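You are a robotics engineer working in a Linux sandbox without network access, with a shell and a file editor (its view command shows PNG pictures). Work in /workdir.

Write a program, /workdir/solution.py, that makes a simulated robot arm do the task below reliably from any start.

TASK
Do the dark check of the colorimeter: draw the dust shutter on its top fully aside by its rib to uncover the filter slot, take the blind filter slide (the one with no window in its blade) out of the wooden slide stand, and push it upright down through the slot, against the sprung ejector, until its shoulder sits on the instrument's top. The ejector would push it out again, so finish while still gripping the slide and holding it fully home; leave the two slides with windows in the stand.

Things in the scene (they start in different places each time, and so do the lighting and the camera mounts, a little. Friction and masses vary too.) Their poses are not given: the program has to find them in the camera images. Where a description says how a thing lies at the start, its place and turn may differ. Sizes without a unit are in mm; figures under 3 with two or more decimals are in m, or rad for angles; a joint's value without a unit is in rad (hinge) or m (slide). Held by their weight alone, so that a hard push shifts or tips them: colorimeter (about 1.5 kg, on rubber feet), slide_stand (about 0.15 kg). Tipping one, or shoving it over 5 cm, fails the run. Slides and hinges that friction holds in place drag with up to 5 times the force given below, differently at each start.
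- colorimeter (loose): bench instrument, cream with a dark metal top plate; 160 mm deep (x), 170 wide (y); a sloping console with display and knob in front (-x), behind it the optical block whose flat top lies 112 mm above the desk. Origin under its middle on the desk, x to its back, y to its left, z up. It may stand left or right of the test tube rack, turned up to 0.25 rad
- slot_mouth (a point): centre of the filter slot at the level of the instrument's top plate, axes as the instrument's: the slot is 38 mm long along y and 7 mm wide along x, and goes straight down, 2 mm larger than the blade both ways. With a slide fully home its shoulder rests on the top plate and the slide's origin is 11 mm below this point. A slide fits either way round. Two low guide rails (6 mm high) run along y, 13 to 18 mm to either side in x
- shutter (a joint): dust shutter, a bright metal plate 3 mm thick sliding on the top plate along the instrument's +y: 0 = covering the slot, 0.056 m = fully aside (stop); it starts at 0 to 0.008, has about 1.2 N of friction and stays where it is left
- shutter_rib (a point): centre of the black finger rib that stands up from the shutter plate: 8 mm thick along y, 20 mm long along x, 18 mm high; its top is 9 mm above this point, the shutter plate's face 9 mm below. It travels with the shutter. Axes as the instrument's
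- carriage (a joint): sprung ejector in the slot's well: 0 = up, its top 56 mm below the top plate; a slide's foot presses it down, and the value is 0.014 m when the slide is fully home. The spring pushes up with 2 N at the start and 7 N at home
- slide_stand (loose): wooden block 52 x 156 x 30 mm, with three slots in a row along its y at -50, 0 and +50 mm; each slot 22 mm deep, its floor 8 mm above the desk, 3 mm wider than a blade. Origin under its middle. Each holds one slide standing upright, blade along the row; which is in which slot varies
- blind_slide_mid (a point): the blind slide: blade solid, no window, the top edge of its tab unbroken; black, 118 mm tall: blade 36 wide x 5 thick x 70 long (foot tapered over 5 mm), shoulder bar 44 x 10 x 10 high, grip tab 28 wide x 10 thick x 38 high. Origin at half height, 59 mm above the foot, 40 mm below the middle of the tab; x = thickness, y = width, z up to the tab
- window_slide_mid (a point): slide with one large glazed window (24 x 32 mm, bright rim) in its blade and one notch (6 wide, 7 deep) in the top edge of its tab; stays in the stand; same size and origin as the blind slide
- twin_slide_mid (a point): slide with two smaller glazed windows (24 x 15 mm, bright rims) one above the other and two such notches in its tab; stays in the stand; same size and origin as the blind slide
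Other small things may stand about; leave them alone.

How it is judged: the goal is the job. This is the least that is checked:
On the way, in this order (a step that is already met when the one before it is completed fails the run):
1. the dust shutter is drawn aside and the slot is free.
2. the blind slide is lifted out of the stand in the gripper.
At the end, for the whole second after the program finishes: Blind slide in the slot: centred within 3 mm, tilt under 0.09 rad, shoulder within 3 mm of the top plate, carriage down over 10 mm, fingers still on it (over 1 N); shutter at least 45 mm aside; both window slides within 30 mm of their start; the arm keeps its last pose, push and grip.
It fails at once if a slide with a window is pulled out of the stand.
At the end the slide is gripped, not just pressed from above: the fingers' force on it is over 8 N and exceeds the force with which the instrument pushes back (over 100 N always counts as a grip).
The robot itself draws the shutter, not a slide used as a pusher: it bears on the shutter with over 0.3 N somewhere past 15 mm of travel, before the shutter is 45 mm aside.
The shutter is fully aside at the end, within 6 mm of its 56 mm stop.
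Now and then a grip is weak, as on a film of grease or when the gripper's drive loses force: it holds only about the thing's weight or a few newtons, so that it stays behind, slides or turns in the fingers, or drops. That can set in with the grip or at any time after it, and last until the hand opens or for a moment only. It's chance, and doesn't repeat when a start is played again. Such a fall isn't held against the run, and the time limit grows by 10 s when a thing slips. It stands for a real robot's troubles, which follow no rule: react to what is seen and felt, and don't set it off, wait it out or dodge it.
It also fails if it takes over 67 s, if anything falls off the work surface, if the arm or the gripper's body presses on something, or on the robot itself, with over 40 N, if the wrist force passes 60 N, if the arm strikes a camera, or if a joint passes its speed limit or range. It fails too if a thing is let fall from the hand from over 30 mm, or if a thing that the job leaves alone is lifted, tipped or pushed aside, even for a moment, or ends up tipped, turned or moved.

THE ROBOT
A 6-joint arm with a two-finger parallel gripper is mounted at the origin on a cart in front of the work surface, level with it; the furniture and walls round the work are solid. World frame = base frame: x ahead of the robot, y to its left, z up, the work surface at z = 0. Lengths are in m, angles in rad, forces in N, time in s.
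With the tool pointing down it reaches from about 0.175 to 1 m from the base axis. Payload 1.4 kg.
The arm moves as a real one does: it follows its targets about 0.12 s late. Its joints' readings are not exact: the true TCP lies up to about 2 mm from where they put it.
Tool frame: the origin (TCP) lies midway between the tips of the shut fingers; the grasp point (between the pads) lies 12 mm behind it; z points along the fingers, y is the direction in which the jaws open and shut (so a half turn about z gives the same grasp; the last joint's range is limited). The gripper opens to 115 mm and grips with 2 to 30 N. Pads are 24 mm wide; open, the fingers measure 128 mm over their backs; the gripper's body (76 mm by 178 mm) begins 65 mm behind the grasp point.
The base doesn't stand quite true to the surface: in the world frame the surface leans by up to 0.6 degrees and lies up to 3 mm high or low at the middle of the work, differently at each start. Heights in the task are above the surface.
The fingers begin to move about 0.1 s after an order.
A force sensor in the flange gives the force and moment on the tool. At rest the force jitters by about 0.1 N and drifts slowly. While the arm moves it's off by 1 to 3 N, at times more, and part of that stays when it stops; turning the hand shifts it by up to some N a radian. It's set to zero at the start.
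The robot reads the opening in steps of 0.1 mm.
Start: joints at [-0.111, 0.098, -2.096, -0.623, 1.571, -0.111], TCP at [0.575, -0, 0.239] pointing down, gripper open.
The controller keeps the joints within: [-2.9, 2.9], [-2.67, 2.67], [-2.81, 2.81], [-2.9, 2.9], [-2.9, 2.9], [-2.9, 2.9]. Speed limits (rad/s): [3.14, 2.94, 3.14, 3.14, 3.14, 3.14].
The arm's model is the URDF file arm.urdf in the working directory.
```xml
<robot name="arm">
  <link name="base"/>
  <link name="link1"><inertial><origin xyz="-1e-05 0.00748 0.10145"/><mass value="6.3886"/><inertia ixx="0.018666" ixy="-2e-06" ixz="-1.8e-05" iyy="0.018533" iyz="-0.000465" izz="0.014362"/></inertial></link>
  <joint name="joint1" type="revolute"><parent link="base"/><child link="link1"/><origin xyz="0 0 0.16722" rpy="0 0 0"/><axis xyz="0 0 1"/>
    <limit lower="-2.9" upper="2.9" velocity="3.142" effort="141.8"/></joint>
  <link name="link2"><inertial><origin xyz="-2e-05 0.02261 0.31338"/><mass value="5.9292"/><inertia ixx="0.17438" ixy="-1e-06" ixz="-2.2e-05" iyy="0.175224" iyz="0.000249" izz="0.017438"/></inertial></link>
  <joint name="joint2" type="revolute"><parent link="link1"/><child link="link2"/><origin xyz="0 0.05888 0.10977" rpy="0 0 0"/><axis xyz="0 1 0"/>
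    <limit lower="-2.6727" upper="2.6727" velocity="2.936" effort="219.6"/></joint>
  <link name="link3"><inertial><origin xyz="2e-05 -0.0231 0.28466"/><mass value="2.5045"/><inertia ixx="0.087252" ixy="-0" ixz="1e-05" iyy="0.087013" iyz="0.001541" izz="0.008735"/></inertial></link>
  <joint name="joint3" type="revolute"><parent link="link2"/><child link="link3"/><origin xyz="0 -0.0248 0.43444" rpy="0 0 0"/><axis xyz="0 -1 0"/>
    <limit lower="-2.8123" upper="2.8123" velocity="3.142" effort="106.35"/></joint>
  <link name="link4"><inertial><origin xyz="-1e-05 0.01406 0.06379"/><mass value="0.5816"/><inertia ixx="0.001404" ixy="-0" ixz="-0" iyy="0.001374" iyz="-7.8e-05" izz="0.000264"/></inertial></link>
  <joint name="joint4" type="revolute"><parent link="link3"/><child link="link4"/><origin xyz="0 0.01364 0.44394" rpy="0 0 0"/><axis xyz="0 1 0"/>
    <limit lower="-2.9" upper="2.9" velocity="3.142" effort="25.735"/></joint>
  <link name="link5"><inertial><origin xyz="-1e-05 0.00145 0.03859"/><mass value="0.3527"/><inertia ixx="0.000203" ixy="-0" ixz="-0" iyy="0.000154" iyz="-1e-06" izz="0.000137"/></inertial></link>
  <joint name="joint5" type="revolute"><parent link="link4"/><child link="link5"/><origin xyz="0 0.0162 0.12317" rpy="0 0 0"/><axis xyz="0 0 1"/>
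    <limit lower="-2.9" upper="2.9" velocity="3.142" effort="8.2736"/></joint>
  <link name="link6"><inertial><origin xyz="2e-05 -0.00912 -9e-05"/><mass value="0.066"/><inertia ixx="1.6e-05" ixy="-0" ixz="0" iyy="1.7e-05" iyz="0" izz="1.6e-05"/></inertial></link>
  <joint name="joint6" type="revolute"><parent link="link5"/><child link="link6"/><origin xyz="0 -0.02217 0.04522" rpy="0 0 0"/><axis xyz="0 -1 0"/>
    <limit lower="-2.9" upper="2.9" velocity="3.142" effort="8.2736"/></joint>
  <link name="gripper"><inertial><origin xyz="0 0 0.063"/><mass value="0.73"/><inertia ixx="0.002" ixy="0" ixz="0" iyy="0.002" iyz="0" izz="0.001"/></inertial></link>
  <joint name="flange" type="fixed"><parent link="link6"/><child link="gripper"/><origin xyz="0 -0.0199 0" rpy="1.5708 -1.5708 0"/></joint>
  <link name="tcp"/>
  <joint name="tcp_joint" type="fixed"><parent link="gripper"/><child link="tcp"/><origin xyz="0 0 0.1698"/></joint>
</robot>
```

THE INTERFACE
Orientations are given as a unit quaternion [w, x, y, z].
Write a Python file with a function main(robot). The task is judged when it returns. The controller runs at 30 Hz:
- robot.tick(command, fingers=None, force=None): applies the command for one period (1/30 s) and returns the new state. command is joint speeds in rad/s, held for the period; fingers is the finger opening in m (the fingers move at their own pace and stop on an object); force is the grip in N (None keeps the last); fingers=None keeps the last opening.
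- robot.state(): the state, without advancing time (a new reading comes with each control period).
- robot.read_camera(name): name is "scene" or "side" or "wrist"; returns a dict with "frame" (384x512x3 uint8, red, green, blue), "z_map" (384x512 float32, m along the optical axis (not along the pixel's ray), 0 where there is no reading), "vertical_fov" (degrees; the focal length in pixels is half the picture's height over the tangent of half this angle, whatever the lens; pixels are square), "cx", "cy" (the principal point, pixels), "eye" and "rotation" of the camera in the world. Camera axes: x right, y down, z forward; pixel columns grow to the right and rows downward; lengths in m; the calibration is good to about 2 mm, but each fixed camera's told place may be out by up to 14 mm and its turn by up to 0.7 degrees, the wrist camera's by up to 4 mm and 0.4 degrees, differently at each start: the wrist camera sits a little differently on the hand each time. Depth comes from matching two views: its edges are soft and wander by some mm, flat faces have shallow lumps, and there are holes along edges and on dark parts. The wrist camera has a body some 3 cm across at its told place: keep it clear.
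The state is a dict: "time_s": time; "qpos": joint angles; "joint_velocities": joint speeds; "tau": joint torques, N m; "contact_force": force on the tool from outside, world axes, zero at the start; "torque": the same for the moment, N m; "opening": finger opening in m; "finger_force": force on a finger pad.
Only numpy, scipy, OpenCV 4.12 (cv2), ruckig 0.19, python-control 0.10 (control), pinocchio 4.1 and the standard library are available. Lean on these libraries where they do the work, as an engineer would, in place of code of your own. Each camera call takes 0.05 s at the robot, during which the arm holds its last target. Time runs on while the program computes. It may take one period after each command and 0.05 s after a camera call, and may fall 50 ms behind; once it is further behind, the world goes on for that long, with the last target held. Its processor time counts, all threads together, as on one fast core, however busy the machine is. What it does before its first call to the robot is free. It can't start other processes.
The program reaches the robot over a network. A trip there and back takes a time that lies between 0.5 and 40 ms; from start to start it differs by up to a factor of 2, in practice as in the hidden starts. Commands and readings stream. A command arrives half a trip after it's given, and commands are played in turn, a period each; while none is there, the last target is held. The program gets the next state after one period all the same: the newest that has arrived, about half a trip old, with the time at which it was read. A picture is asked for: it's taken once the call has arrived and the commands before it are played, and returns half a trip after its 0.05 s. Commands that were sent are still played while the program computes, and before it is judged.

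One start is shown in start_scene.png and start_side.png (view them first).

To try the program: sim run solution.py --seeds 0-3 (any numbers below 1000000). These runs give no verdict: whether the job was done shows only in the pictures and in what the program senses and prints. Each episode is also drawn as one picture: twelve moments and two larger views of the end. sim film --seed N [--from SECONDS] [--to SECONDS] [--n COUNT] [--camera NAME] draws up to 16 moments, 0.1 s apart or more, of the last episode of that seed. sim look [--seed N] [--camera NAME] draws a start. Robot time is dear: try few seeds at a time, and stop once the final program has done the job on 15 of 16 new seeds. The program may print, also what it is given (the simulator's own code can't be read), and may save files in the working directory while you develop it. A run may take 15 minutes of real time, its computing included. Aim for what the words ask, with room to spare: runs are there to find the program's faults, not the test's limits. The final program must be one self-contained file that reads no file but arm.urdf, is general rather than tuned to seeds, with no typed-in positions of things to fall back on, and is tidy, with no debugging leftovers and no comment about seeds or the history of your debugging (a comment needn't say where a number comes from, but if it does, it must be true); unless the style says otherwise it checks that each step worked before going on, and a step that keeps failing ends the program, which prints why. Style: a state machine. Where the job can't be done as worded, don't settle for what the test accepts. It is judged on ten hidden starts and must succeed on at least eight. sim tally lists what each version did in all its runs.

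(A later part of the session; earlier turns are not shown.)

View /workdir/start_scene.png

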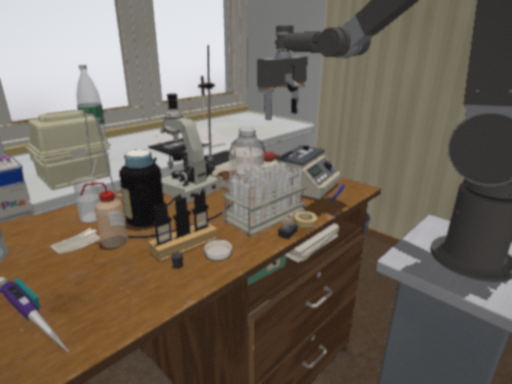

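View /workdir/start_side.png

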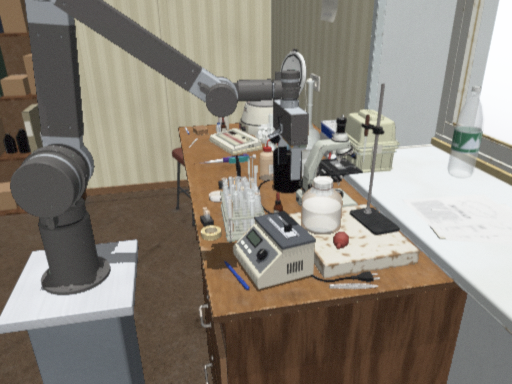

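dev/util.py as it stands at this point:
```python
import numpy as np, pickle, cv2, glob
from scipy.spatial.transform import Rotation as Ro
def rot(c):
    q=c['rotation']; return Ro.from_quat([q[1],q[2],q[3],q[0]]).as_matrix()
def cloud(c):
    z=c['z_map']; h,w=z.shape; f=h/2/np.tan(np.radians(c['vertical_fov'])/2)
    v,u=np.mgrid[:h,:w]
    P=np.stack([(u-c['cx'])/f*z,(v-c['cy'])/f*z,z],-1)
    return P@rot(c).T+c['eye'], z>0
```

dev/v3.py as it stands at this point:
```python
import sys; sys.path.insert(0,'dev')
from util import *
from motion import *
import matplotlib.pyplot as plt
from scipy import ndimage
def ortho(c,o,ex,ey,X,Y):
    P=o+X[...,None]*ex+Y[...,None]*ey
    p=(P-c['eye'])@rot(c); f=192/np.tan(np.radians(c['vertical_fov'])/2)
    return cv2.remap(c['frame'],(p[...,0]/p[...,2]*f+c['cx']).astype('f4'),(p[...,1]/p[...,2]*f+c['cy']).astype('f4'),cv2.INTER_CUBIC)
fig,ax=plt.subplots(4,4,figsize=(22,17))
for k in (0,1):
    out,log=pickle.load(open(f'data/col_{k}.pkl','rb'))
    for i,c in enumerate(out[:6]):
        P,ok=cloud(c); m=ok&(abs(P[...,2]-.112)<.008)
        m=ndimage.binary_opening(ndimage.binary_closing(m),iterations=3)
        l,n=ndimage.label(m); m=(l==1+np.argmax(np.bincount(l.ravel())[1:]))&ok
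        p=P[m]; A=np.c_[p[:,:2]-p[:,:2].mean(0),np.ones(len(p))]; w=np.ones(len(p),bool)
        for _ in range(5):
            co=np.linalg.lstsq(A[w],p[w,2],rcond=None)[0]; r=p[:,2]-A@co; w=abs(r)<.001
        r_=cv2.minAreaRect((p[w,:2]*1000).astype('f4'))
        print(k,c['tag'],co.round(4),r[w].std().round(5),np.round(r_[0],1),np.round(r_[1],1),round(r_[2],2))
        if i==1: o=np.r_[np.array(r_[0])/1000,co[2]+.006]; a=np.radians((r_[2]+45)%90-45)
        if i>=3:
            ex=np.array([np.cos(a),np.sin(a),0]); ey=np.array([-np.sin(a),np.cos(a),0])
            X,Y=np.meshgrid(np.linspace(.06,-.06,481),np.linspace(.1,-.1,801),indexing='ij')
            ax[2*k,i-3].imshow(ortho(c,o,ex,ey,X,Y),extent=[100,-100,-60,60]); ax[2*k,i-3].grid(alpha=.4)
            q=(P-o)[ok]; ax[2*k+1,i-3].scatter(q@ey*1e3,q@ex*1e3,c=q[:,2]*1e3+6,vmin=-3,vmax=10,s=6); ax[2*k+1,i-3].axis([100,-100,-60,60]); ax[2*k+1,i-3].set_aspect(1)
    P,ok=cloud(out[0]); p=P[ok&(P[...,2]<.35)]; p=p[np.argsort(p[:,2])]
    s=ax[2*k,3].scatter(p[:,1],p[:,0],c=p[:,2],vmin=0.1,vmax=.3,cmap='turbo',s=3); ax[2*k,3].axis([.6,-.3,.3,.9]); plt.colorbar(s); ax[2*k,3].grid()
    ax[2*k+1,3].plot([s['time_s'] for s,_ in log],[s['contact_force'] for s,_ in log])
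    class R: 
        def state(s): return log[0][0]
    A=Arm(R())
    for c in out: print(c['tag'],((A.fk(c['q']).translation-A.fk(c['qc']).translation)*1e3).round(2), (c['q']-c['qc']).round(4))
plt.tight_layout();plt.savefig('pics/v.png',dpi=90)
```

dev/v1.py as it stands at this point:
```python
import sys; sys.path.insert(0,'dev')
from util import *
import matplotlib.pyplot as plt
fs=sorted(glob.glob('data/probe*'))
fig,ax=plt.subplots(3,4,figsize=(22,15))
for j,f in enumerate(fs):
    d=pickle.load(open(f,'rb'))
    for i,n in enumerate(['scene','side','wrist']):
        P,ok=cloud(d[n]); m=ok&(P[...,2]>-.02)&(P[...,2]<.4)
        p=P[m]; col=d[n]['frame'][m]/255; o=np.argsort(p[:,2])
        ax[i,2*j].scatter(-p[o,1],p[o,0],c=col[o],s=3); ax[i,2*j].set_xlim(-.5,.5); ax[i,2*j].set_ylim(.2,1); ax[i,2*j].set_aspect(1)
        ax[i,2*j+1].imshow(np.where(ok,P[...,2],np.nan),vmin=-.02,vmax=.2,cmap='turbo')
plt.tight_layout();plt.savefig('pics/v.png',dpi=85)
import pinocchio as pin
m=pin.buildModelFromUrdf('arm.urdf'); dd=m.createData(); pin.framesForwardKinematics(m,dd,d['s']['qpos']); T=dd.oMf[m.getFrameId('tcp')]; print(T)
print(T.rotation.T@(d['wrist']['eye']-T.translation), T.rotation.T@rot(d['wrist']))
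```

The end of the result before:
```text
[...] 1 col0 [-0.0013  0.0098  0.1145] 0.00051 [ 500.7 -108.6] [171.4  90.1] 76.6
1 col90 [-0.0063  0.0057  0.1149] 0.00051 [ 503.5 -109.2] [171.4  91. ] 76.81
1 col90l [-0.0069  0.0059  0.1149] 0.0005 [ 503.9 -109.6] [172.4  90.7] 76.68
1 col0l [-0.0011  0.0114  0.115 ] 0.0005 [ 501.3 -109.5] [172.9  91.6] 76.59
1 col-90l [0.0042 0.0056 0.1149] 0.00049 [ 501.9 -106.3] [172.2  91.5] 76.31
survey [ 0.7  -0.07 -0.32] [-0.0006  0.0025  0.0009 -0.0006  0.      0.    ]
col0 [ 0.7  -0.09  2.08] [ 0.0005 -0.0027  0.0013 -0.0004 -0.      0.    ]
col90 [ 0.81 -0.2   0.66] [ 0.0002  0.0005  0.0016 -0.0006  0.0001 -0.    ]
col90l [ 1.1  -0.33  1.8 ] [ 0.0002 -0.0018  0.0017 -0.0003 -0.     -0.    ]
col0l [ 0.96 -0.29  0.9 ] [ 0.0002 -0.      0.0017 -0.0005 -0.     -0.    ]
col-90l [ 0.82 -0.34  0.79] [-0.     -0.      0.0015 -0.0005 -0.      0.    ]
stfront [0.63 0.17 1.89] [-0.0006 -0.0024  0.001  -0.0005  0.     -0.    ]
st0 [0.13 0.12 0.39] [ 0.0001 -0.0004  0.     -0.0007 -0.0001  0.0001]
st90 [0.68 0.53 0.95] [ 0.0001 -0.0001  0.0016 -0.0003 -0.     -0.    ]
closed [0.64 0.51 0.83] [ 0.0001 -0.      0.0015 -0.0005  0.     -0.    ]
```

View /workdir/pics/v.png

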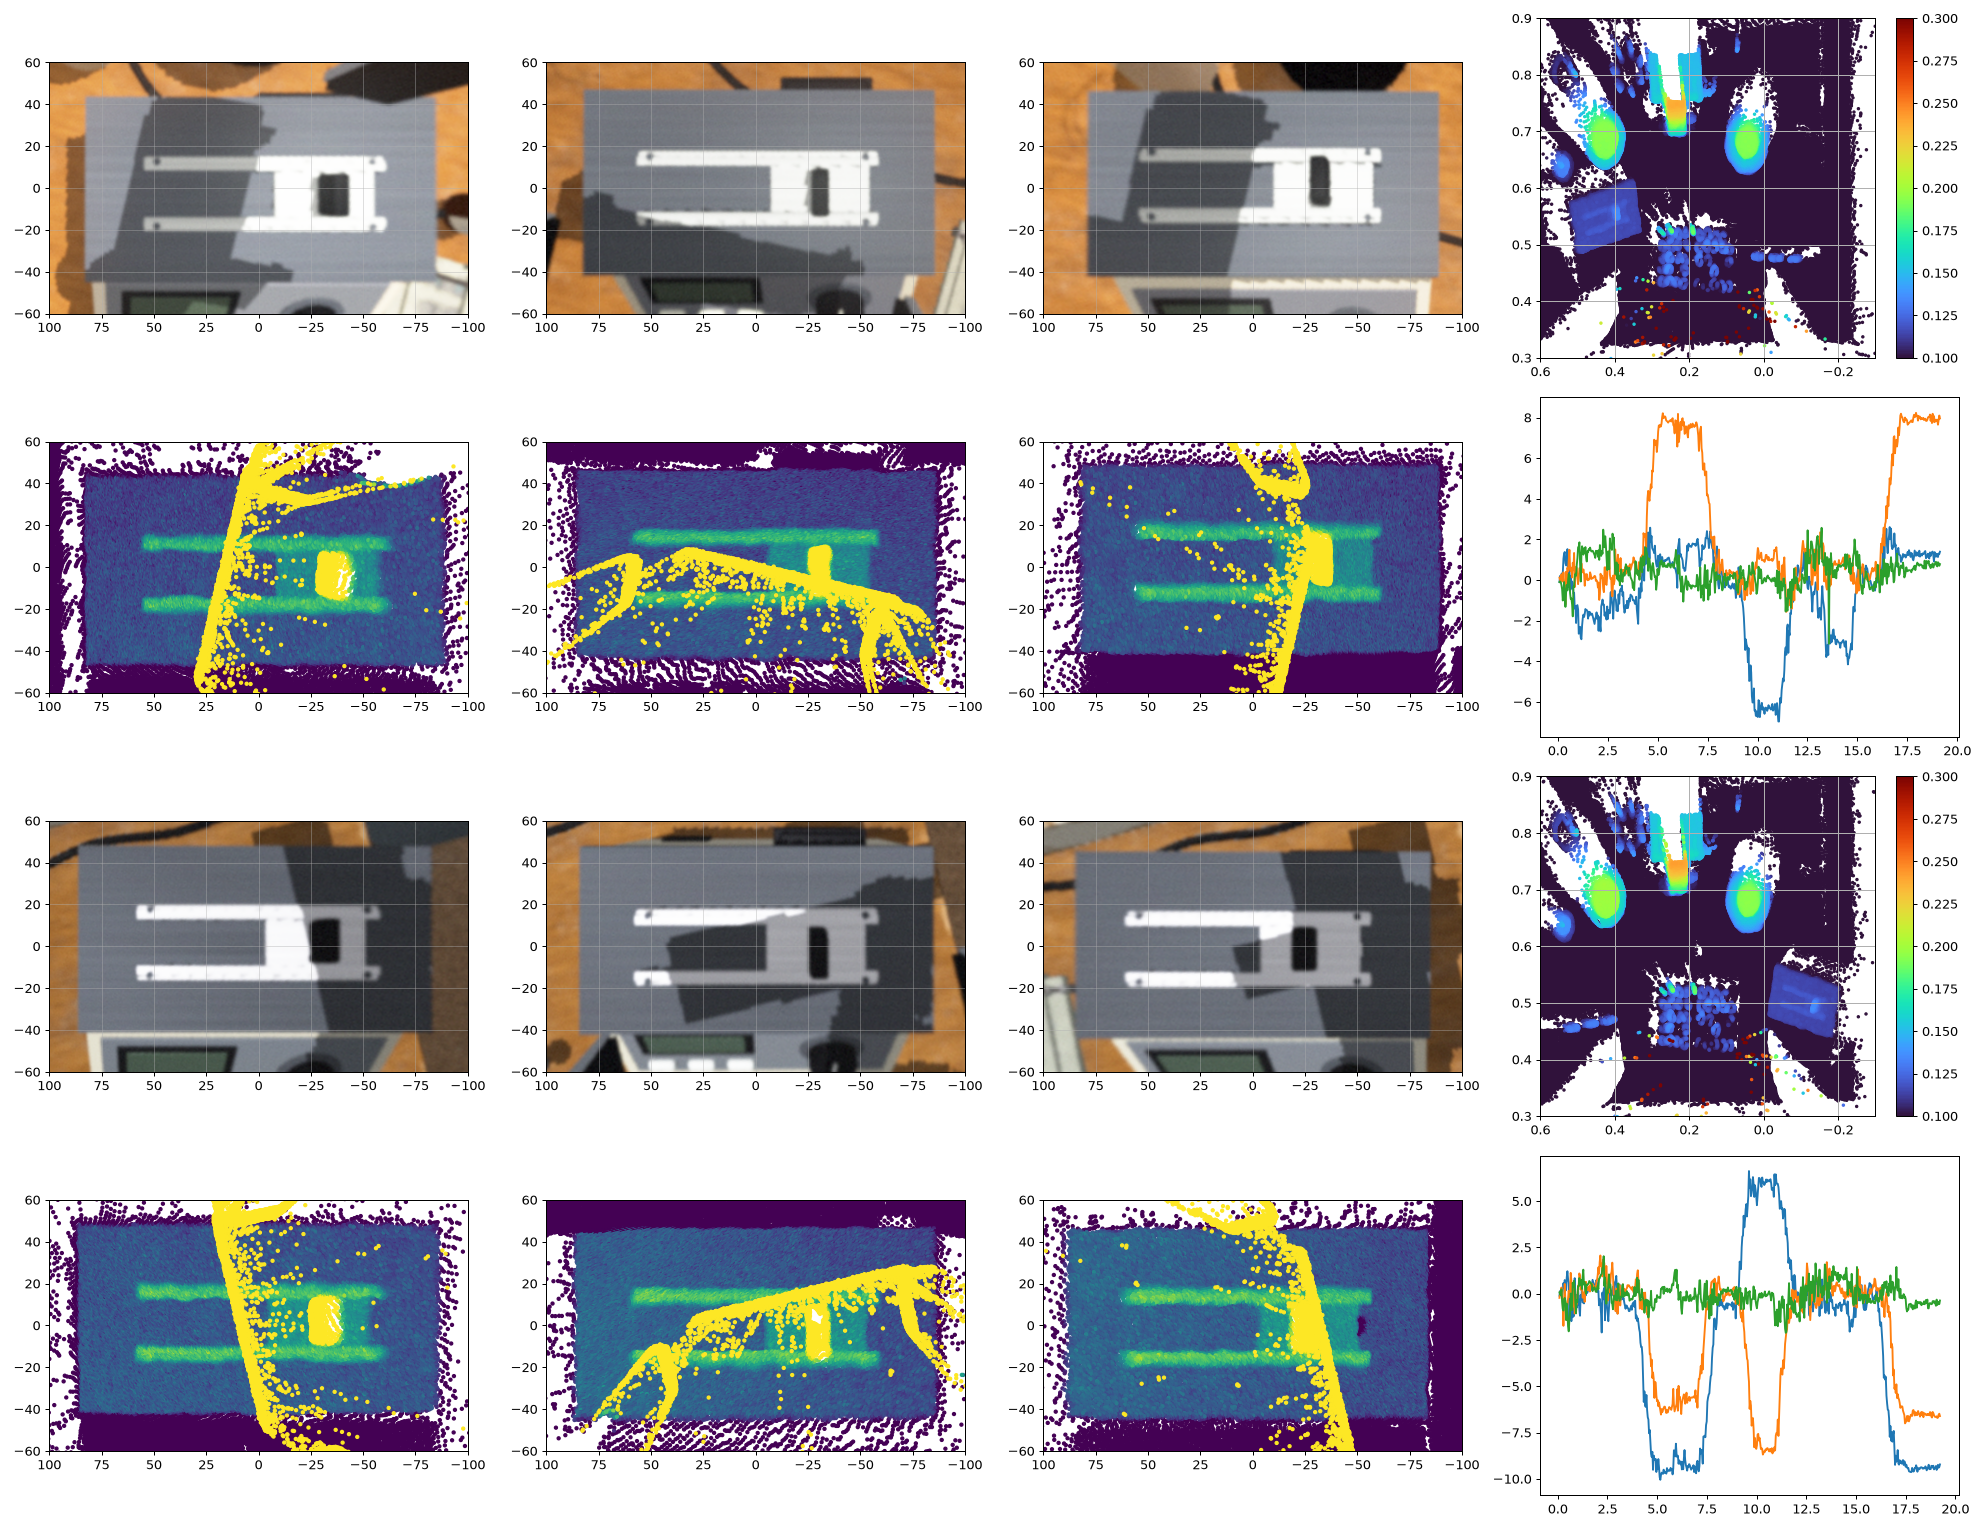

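```bash
cd /workdir; cat > dev/v4.py <<'E'
import sys; sys.path.insert(0,'dev')
from util import *
import matplotlib.pyplot as plt
fig,ax=plt.subplots(2,2,figsize=(20,14))
for k in (0,1):
    out,log=pickle.load(open(f'data/col_{k}.pkl','rb'))
    print(np.min([q for _,q in log],0),np.max([q for _,q in log],0))
    ps=[]
    for c in out:
        P,ok=cloud(c); ok&=c['z_map']>.185; ok=cv2.erode(ok.astype('u1'),np.ones((3,3)))>0; ok[225:]=False; ps.append(P[ok&(P[...,2]>.1)])
    p=np.vstack(ps); p=p[np.argsort(p[:,2])]
    s=ax[k,0].scatter(p[:,1],p[:,0],c=p[:,2],vmin=0.1,vmax=.25,cmap='turbo',s=2); ax[k,0].axis([.6,-.3,.35,.8]); plt.colorbar(s); ax[k,0].grid()
    ax[k,1].scatter(p[:,0],p[:,2],c=p[:,1],s=1,cmap='turbo'); ax[k,1].axis([.4,.8,.1,.3]); ax[k,1].grid()
plt.tight_layout();plt.savefig('pics/v.png',dpi=90)
ims=[]
for k in (0,1):
    out,log=pickle.load(open(f'data/col_{k}.pkl','rb'))
    ims.append(np.hstack([cv2.resize(out[i]['frame'][y:y+150,x:x+220,::-1],None,fx=3,fy=3,interpolation=cv2.INTER_CUBIC) for i,x,y in((6,100,170),(7,90,130),(9,110,200))]))
cv2.imwrite('pics/a.png',np.vstack(ims))
E
python dev/v4.py
```

View /workdir/pics/v.png

View /workdir/pics/a.png

```text
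[-0.37857106 -0.55395666 -2.82687223 -1.85464553  1.40101397 -1.78263772] [ 0.65132221  0.39167241 -1.8142891  -0.52490025  1.81120013  2.14625053]
[-0.44035996 -0.5560793  -2.54548771 -1.53176053  1.06343751 -1.93801736] [ 0.85443288  0.26204958 -1.98852771 -0.56426753  1.69177372  1.20357552]
```

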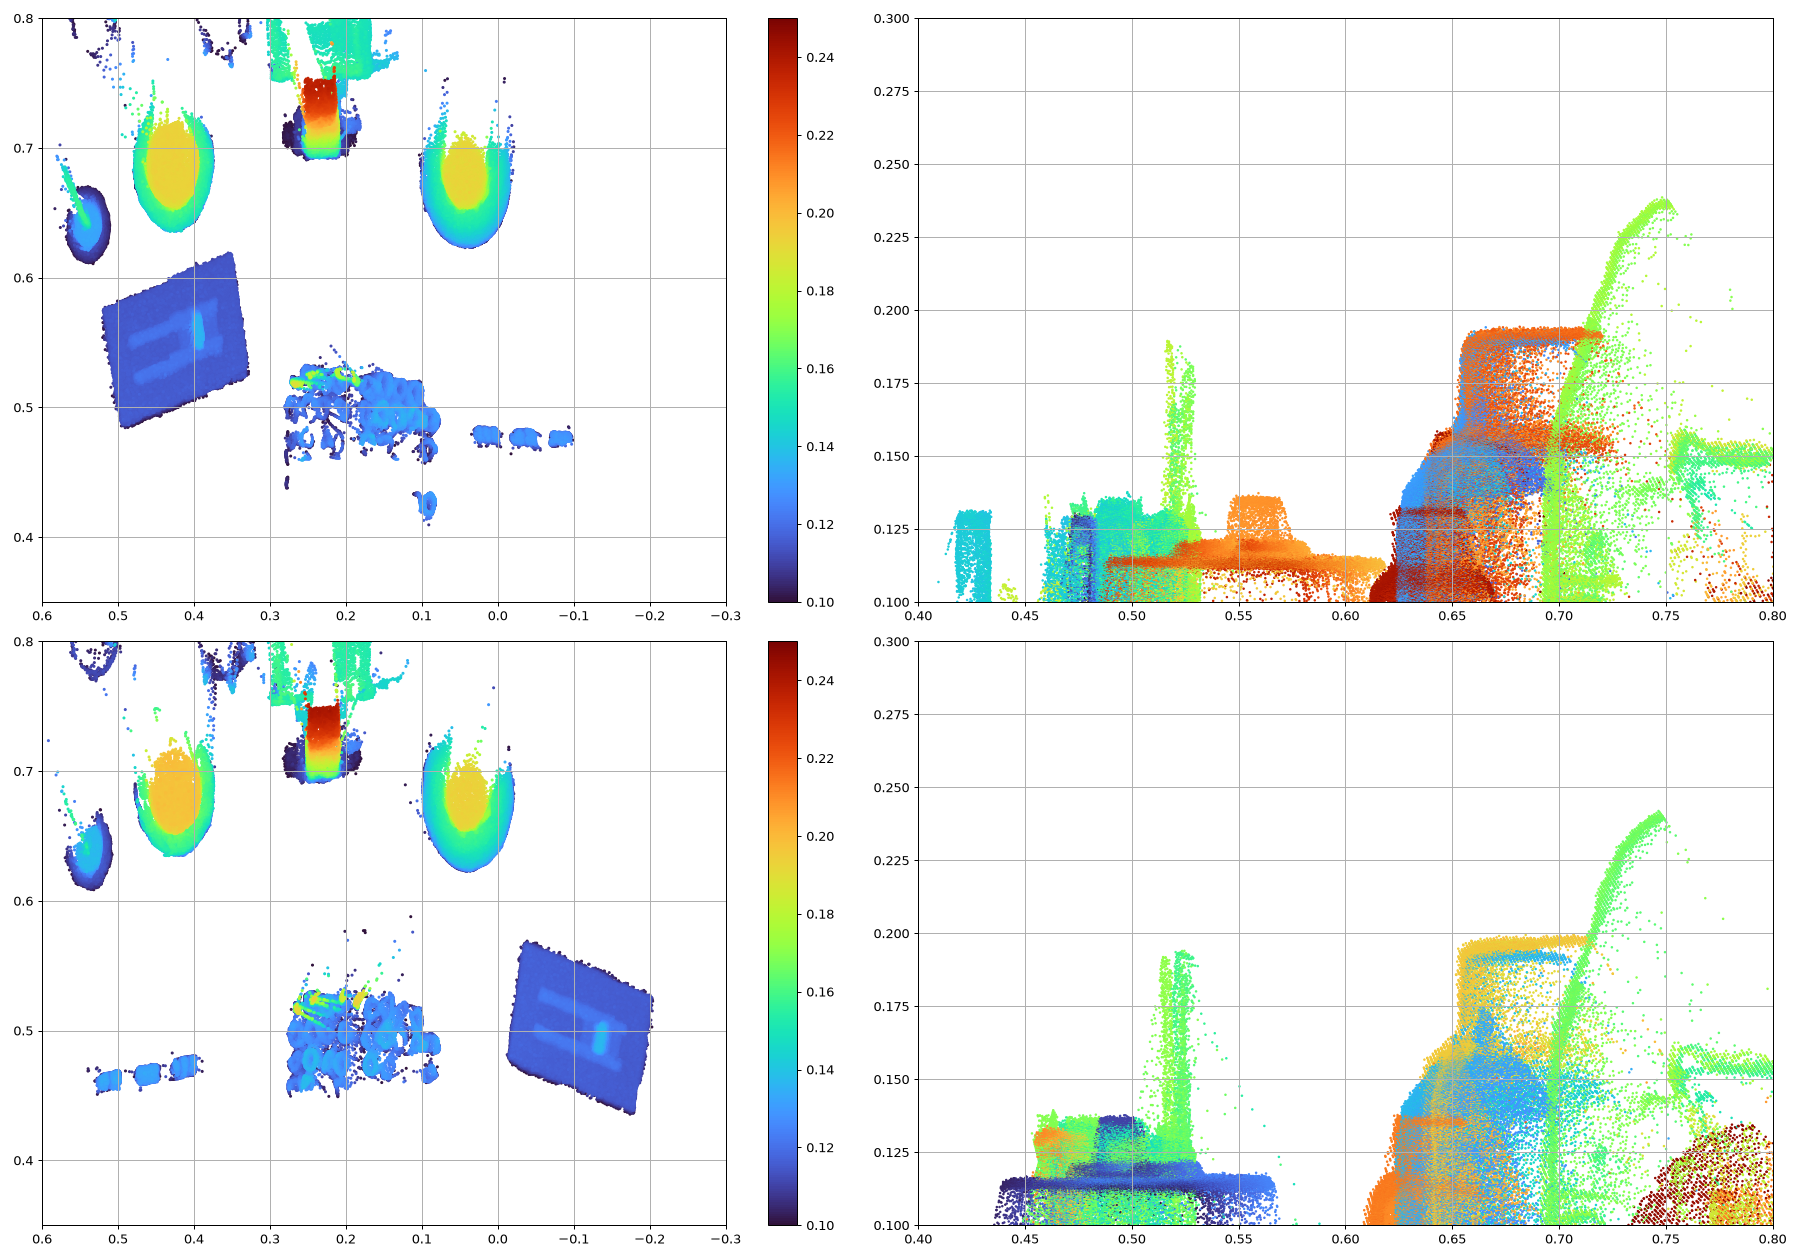

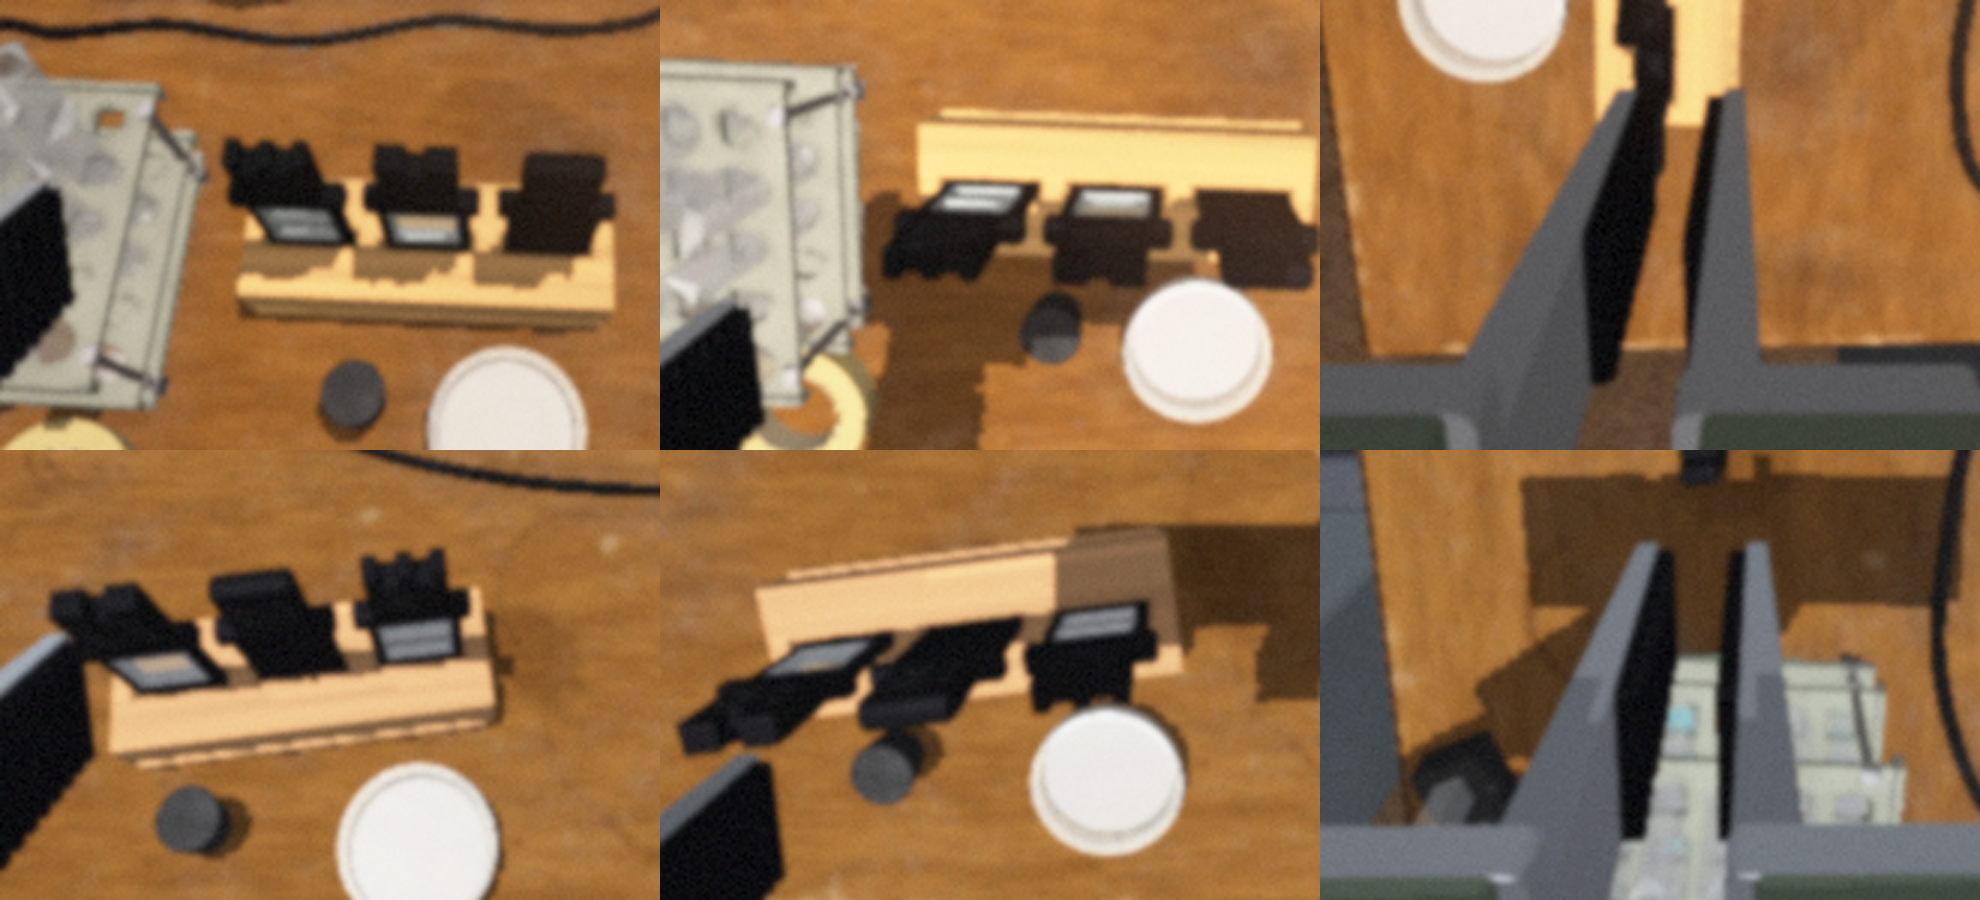

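```bash
cd /workdir; cat > solution.py <<'E'
"""Dark check of the colorimeter: open the shutter, fetch the blind slide, hold it home."""
from itertools import product

import cv2
import numpy as np
import pinocchio as pin
import ruckig
from scipy import ndimage
from scipy.optimize import least_squares
from scipy.spatial.transform import Rotation

DT = 1 / 30
MM = 1e-3
QUARTER = np.pi / 2
JOINT_RANGE = np.array([2.9, 2.67, 2.81, 2.9, 2.9, 2.9]) - 0.02
JOINT_SPEED = 2.1


class Failure(Exception):
    """The job cannot go on."""


# ---------------------------------------------------------------- geometry

def box(x, y, z):
    """Corners of a box from its three ranges in mm."""
    return np.array(list(product(x, y, z))) * MM


BOX_EDGES = [(i, i | bit) for i in range(8) for bit in (1, 2, 4) if not i & bit]

# Instrument frame: origin in the middle of the top plate's face.
PLATE_HEIGHT = 112 * MM
PLATE_SIZE = np.array([90, 170]) * MM
SLOT_Y = -28 * MM
SHUTTER_TRAVEL = 56 * MM
RAILS = [box((13, 18), (-58, 58), (6, 6)), box((-18, -13), (-58, 58), (6, 6))]

# Slide frame: origin in the middle of the shoulder's underside.
BLADE_LENGTH = 70 * MM
SLIDE = [box((-5, 5), (-14, 14), (10, 48)), box((-5, 5), (-22, 22), (0, 10)),
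         box((-2.5, 2.5), (-18, 18), (-65, 0))]


def pose(position, yaw=0.0, lean=(0.0, 0.0)):
    """A frame turned by yaw about z and then leant about the world's x and y."""
    return pin.SE3(pin.exp3(np.array([*lean, 0.0])) @ pin.exp3(np.array([0.0, 0.0, yaw])),
                   np.array(position, float))


def shifted(frame, x=0.0, y=0.0, z=0.0, yaw=0.0):
    return frame * pose([x, y, z], yaw)


def yaw_and_lean(frame):
    up = frame.rotation[:, 2]
    axis = np.cross([0, 0, 1], up)
    lean = axis / np.sinc(np.arccos(min(up[2], 1.0)) / np.pi)
    level = pin.exp3(-lean) @ frame.rotation
    return np.arctan2(level[1, 0], level[0, 0]), lean[:2]


def apply(frame, points):
    return points @ frame.rotation.T + frame.translation


# ---------------------------------------------------------------- arm

class Arm:
    """Cartesian control of the hand frame: the tool frame with z flipped to point up."""

    FLIP = pin.SE3(np.diag([1.0, -1.0, -1.0]), np.zeros(3))

    def __init__(self, robot):
        self.model = pin.buildModelFromUrdf("arm.urdf")
        self.data = self.model.createData()
        self.tcp = self.model.getFrameId("tcp")
        self.robot = robot
        self.state = robot.state()
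        self.q = np.array(self.state["qpos"])
        self.target = self.forward(self.q)
        self.force_zero = np.zeros(3)
        self.forces = [np.zeros(3)]

    def forward(self, q):
        pin.framesForwardKinematics(self.model, self.data, q)
        return self.data.oMf[self.tcp] * self.FLIP

    def inverse(self, goal, q):
        for _ in range(20):
            now = self.forward(q)
            error = np.r_[goal.translation - now.translation, pin.log3(goal.rotation @ now.rotation.T)]
            if np.abs(error).max() < 1e-6 and np.all(np.abs(q) < JOINT_RANGE):
                return q
            jacobian = pin.computeFrameJacobian(self.model, self.data, q, self.tcp, pin.LOCAL_WORLD_ALIGNED)
            q = q + np.linalg.solve(jacobian, error)
        raise Failure(f"the hand cannot reach {goal.translation.round(3)}")

    @property
    def hand(self):
        return self.forward(self.state["qpos"])

    @property
    def force(self):
        return np.mean(self.forces[-3:], axis=0) - self.force_zero

    def tick(self, q, **fingers):
        self.state = self.robot.tick((q - self.q) / DT, **fingers)
        self.q, self.target = q, self.forward(q)
        self.forces = self.forces[-9:] + [np.array(self.state["contact_force"])]

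    def wait(self, seconds):
        for _ in range(round(seconds / DT)):
            self.tick(self.q)

    def fingers(self, opening, force=None):
        self.tick(self.q, fingers=opening, force=force)

    def tare(self):
        self.wait(0.2)
        self.force_zero = np.mean(self.forces[-6:], axis=0)

    def settle(self):
        self.wait(0.2)
        for _ in range(20):
            if np.abs(self.state["joint_velocities"]).max() < 0.01:
                break
            self.tick(self.q)

    def move(self, goal, speed=0.45, acceleration=1.3):
        """Straight move with a jerk-limited profile."""
        start, end = (np.r_[f.translation, np.hstack(yaw_and_lean(f))] for f in (self.target, goal))
        step = end - start
        length = max(np.linalg.norm(step[:3]), 0.2 * np.linalg.norm(step[3:]), 1e-4)
        request = ruckig.InputParameter(1)
        request.target_position = [length]
        request.max_velocity, request.max_acceleration, request.max_jerk = [speed], [acceleration], [10.0]
        profile = ruckig.Trajectory(1)
        ruckig.Ruckig(1).calculate(request, profile)
        count = int(profile.duration / DT) + 1
        while True:
            path = [self.q]
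            for t in np.linspace(0, profile.duration, count + 1)[1:]:
                p = start + step * profile.at_time(t)[0][0] / length
                path.append(self.inverse(pose(p[:3], p[3], p[4:]), path[-1]))
            excess = np.abs(np.diff(path, axis=0)).max() / (JOINT_SPEED * DT)
            if excess <= 1:
                break
            count = int(count * excess) + 1
        for q in path[1:]:
            self.tick(q)

    def nudge(self, step):
        """One period's move of the target by a world vector."""
        self.tick(self.inverse(pin.SE3(self.target.rotation, self.target.translation + step), self.q))

    def align(self, goal):
        """Take out the servo's standing error, so that the measured hand is at the goal."""
        self.settle()
        for _ in range(20):
            error = goal.translation - self.hand.translation
            if np.linalg.norm(error) < 0.2 * MM:
                break
            self.nudge(0.12 * error)


# ---------------------------------------------------------------- vision

class View:
    """One wrist picture, with the camera's pose corrected for its mounting error."""

    def __init__(self, picture, hand, mount_error):
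        self.rgb = picture["frame"]
        self.value = self.rgb.max(axis=2).astype(np.float32)
        self.depth = picture["z_map"]
        self.focal = self.depth.shape[0] / 2 / np.tan(np.radians(picture["vertical_fov"]) / 2)
        self.centre = np.array([picture["cx"], picture["cy"]])
        told = pin.SE3(Rotation.from_quat(np.roll(picture["rotation"], -1)).as_matrix(), np.array(picture["eye"]))
        self.hand = hand
        self.camera = hand * mount_error * hand.inverse() * told
        rows, columns = np.indices(self.depth.shape)
        rays = np.dstack([(columns - self.centre[0]) / self.focal, (rows - self.centre[1]) / self.focal,
                          np.ones(self.depth.shape)])
        self.points = apply(self.camera, rays * self.depth[..., None])
        self.valid = self.depth > 0

    def project(self, points):
        local = apply(self.camera.inverse(), points)
        return local[..., :2] / local[..., 2:] * self.focal + self.centre

    def sample(self, pixels):
        return ndimage.map_coordinates(self.value, [pixels[..., 1], pixels[..., 0]], order=1, mode="nearest")

    def local(self, frame):
        """All measured points, in a frame."""
        return apply(frame.inverse(), self.points[self.valid])


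def outline(view, boxes, frame):
    """Model points on the silhouette of some boxes, with their outward normals in the picture."""
    points, normals = [], []
    corners = [view.project(apply(frame, b)) for b in boxes]
    for solid, pixels in zip(boxes, corners):
        for i, j in BOX_EDGES:
            along = pixels[j] - pixels[i]
            length = np.linalg.norm(along)
            if length > 3:
                share = np.linspace(1.5 / length, 1 - 1.5 / length, int(length / 1.5))[:, None]
                for side in (1, -1):
                    points.append(solid[i] + share * (solid[j] - solid[i]))
                    normals.append(np.tile(side * np.array([along[1], -along[0]]) / length, (len(share), 1)))
    points, normals = np.vstack(points), np.vstack(normals)
    outside = view.project(apply(frame, points)) + 0.3 * normals
    keep = np.ones(len(points), bool)
    for pixels in corners:
        hull = cv2.convexHull(pixels.astype(np.float32))
        keep &= [cv2.pointPolygonTest(hull, tuple(p), False) < 0 for p in outside]
    return points[keep], normals[keep]


def find_edges(view, pixels, normals, reach, polarity):
    """The strongest step within reach pixels along each normal: its place and its contrast."""
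    offsets = np.arange(-reach - 1, reach + 1.01, 0.25)
    profile = view.sample(pixels[:, None] + offsets[:, None] * normals[:, None])
    slope = polarity * (profile[:, 8:] - profile[:, :-8])
    best = slope.argmax(axis=1)
    index = np.arange(len(best))
    peak = np.clip(slope - 0.7 * slope[index, best][:, None], 0, None)
    peak *= np.abs(np.arange(slope.shape[1]) - best[:, None]) <= 6
    found = peak @ offsets[4:-4] / (peak.sum(axis=1) + 1e-9)
    contrast = slope[index, best] / (profile[index, best] + profile[index, best + 8] + 10)
    return pixels + found[:, None] * normals, contrast


def fit_flat(view, boxes, frame, polarity, reaches=(5, 3, 2)):
    """Shift and turn a frame in its own plane until the boxes' silhouette lies on the picture's edges.

    polarity is 1 for a dark thing, -1 for a bright one. Also returns the share of the outline matched.
    """
    points, normals = outline(view, boxes, frame)
    for reach in reaches:
        edges, contrast = find_edges(view, view.project(apply(frame, points)), normals, reach, polarity)
        seen = contrast > 0.08

        def misfit(p):
            pixels = view.project(apply(shifted(frame, p[0], p[1], 0, p[2]), points))
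            return np.sum((pixels - edges) * normals, axis=1) * seen

        fit = least_squares(misfit, np.zeros(3), loss="soft_l1", f_scale=0.4, x_scale=[MM, MM, 0.02], max_nfev=15)
        frame = shifted(frame, fit.x[0], fit.x[1], 0, fit.x[2])
    return frame, np.mean(seen & (np.abs(fit.fun) < 1))


def rectangle(xy):
    """Centre, (short, long) sides and the short side's heading of the smallest rectangle round points."""
    centre, size, angle = cv2.minAreaRect((xy / MM).astype(np.float32))
    heading = np.radians(angle) + (QUARTER if size[0] > size[1] else 0)
    return np.array(centre) * MM, np.sort(size) * MM, (heading + QUARTER) % np.pi - QUARTER


def fit_plane(points):
    """Frame on the dominant, roughly level plane of some points."""
    middle = np.median(points, axis=0)
    terms = np.c_[points[:, :2] - middle[:2], np.ones(len(points))]
    fit = np.array([0, 0, middle[2]])
    for band in (4 * MM, 2 * MM, 1.2 * MM, 1.2 * MM):
        near = np.abs(terms @ fit - points[:, 2]) < band
        fit = np.linalg.lstsq(terms[near], points[near, 2], rcond=None)[0]
    return pose([*middle[:2], fit[2]], 0, [fit[1], -fit[0]])


def clusters(points, cell=4 * MM, gap=1):
    """Split points into groups that hang together when seen from above."""
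    if not len(points):
        return []
    cells = tuple(((points[:, :2] - points[:, :2].min(axis=0)) / cell).astype(int).T + gap)
    grid = np.zeros([c.max() + gap + 1 for c in cells], bool)
    grid[cells] = True
    labels, count = ndimage.label(ndimage.binary_dilation(grid, iterations=gap))
    return [points[labels[cells] == k + 1] for k in range(count)]


def find_plate(view):
    """The instrument's top plate: a flat rectangle of the right size and height."""
    level = view.valid & (np.abs(view.points[..., 2] - PLATE_HEIGHT - 3 * MM) < 14 * MM)
    solid = ndimage.binary_opening(ndimage.binary_closing(level, iterations=2), iterations=4)
    labels, count = ndimage.label(solid)
    for k in range(count):
        points = view.points[(labels == k + 1) & level]
        if len(points) < 1500:
            continue
        plane = fit_plane(points)
        flat = apply(plane.inverse(), points)
        flat = flat[np.abs(flat[:, 2]) < 1.5 * MM]
        if len(flat) > 0.5 * len(points):
            centre, size, heading = rectangle(flat[:, :2])
            if np.all(np.abs(size - PLATE_SIZE) < 12 * MM):
                return shifted(plane, *centre, 0, heading)
    return None


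def find_stand(view, desk):
    """The stand: a thin row of black tabs above a block 30 mm high. Origin on the desk."""
    points = view.local(desk)
    dark = view.value[view.valid] < 70
    for tabs in clusters(points[dark & (np.abs(points[:, 2] - 112 * MM) < 22 * MM)], gap=4):
        centre, size, heading = rectangle(tabs[:, :2])
        if len(tabs) > 60 and size[0] < 30 * MM and abs(size[1] - 132 * MM) < 20 * MM:
            stand = shifted(desk, *centre, 0, heading)
            near = view.local(stand)
            near = near[(np.abs(np.abs(near[:, 0]) - 17 * MM) < 6 * MM) & (np.abs(near[:, 1]) < 70 * MM)]
            if np.mean(np.abs(near[:, 2] - 30 * MM) < 8 * MM) > 0.4:
                return stand
    return None
E
cat > dev/t1.py <<'E'
import sys; sys.path[:0]=['.','dev']
from solution import *
import pickle,time
class R:
    def state(s): return {'qpos':np.zeros(6)}
A=Arm(R())
for k in (0,1):
    out,log=pickle.load(open(f'data/col_{k}.pkl','rb'))
    for c in out[:6]:
        t=time.time(); v=View(c,A.forward(c['q']),pin.SE3.Identity()); p=find_plate(v); t1=time.time()
        p2,sc=fit_flat(v,RAILS,p,-1); t2=time.time()
        print(c['tag'],(p.translation*1e3).round(1),np.round(yaw_and_lean(p)[0],4),(p2.translation*1e3).round(2),np.round(yaw_and_lean(p2)[0],4),round(sc,2),round(t1-t,3),round(t2-t1,3))
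        if c['tag']=='survey': s=find_stand(v,shifted(p,z=-PLATE_HEIGHT)); print(s and s.translation)
        pts,n=outline(v,RAILS,p2); px=v.project(apply(p2,pts)); e,cn=find_edges(v,px,n,2,-1); r=((e-px)*n).sum(1); 
        print('   ',[(nm,round(float(np.median(r[m&(cn>.1)])),2)) for nm,m in [('x+o',pts[:,0]>.01799),('x+i',abs(pts[:,0]-.013)<1e-5),('x-i',abs(pts[:,0]+.013)<1e-5),('x-o',pts[:,0]<-.01799),('y+',pts[:,1]>.05799),('y-',pts[:,1]<-.05799)]])
E
python dev/t1.py
```

```text
survey [548.2 423.  114.2] 0.2348 [547.41 422.77 114.18] 0.2353 0.67 0.327 0.044
[ 0.47450518 -0.03489315  0.00364615]
    [('x+o', 0.09), ('x+i', 0.89), ('x-i', 1.54), ('x-o', 0.11), ('y+', 0.0), ('y-', nan)]
col0 [551.4 425.  113.8] 0.2332 [550.17 424.13 113.78] 0.2326 0.52 0.103 0.054
    [('x+o', 0.01), ('x+i', 1.7), ('x-i', 1.79), ('x-o', 0.02), ('y+', 0.01), ('y-', -0.02)]
col90 [550.6 421.4 113.9] 0.2411 [549.05 421.53 113.96] 0.2333 0.51 0.09 0.06
    [('x+o', -0.09), ('x+i', 1.74), ('x-i', 1.68), ('x-o', -0.07), ('y+', -0.2), ('y-', -0.31)]
col90l [551.3 421.7 113.6] 0.2368 [549.19 421.42 113.64] 0.2342 0.5 0.08 0.077
    [('x+o', -0.02), ('x+i', 1.84), ('x-i', 1.83), ('x-o', 0.06), ('y+', -0.07), ('y-', -0.14)]
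col0l [552.2 424.8 113.7] 0.2366 [551.24 424.13 113.67] 0.2319 0.49 0.083 0.068
    [('x+o', -0.1), ('x+i', 1.94), ('x-i', 1.74), ('x-o', -0.16), ('y+', -0.61), ('y-', -0.47)]
col-90l [555.5 422.9 113.7] 0.2331 [553.19 421.89 113.72] 0.2342 0.51 0.074 0.063
    [('x+o', -0.1), ('x+i', 1.61), ('x-i', 1.87), ('x-o', -0.12), ('y+', -0.73), ('y-', -0.32)]
survey [ 501.9 -107.2  113.3] -0.2198 [ 500.92 -107.87  113.26] -0.2301 0.61 0.157 0.043
None
    [('x+o', 0.42), ('x+i', 1.01), ('x-i', 1.68), ('x-o', 0.4), ('y+', 0.38), ('y-', 0.41)]
col0 [ 500.9 -108.4  114.4] -0.231 [ 499.33 -108.62  114.44] -0.232 0.51 0.072 0.053
    [('x+o', 0.41), ('x+i', 1.83), ('x-i', 1.88), ('x-o', 0.32), ('y+', 0.5), ('y-', 0.41)]
col90 [ 503.1 -109.5  114.8] -0.2303 [ 502.06 -108.63  114.83] -0.2348 0.52 0.073 0.059
    [('x+o', 0.32), ('x+i', 1.82), ('x-i', 1.88), ('x-o', 0.27), ('y+', 0.13), ('y-', 0.21)]
col90l [ 503.7 -109.9  114.8] -0.2296 [ 502.37 -108.67  114.82] -0.2348 0.52 0.08 0.072
    [('x+o', 0.14), ('x+i', 1.89), ('x-i', 1.95), ('x-o', 0.1), ('y+', 0.04), ('y-', 0.03)]
col0l [ 501.2 -109.4  114.9] -0.2328 [ 500.64 -109.07  114.94] -0.2346 0.51 0.076 0.065
    [('x+o', -0.05), ('x+i', 0.75), ('x-i', 1.55), ('x-o', 0.24), ('y+', 0.22), ('y-', 0.18)]
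col-90l [ 502.2 -106.1  114.9] -0.2465 [ 499.75 -106.87  114.92] -0.2337 0.51 0.077 0.083
    [('x+o', 0.16), ('x+i', 1.93), ('x-i', 1.93), ('x-o', 0.13), ('y+', 0.69), ('y-', 0.23)]
numpy/_core/fromnumeric.py:3860: RuntimeWarning: Mean of empty slice.
  return _methods._mean(a, axis=axis, dtype=dtype,
numpy/_core/_methods.py:144: RuntimeWarning: invalid value encountered in scalar divide
  ret = ret.dtype.type(ret / rcount)
```

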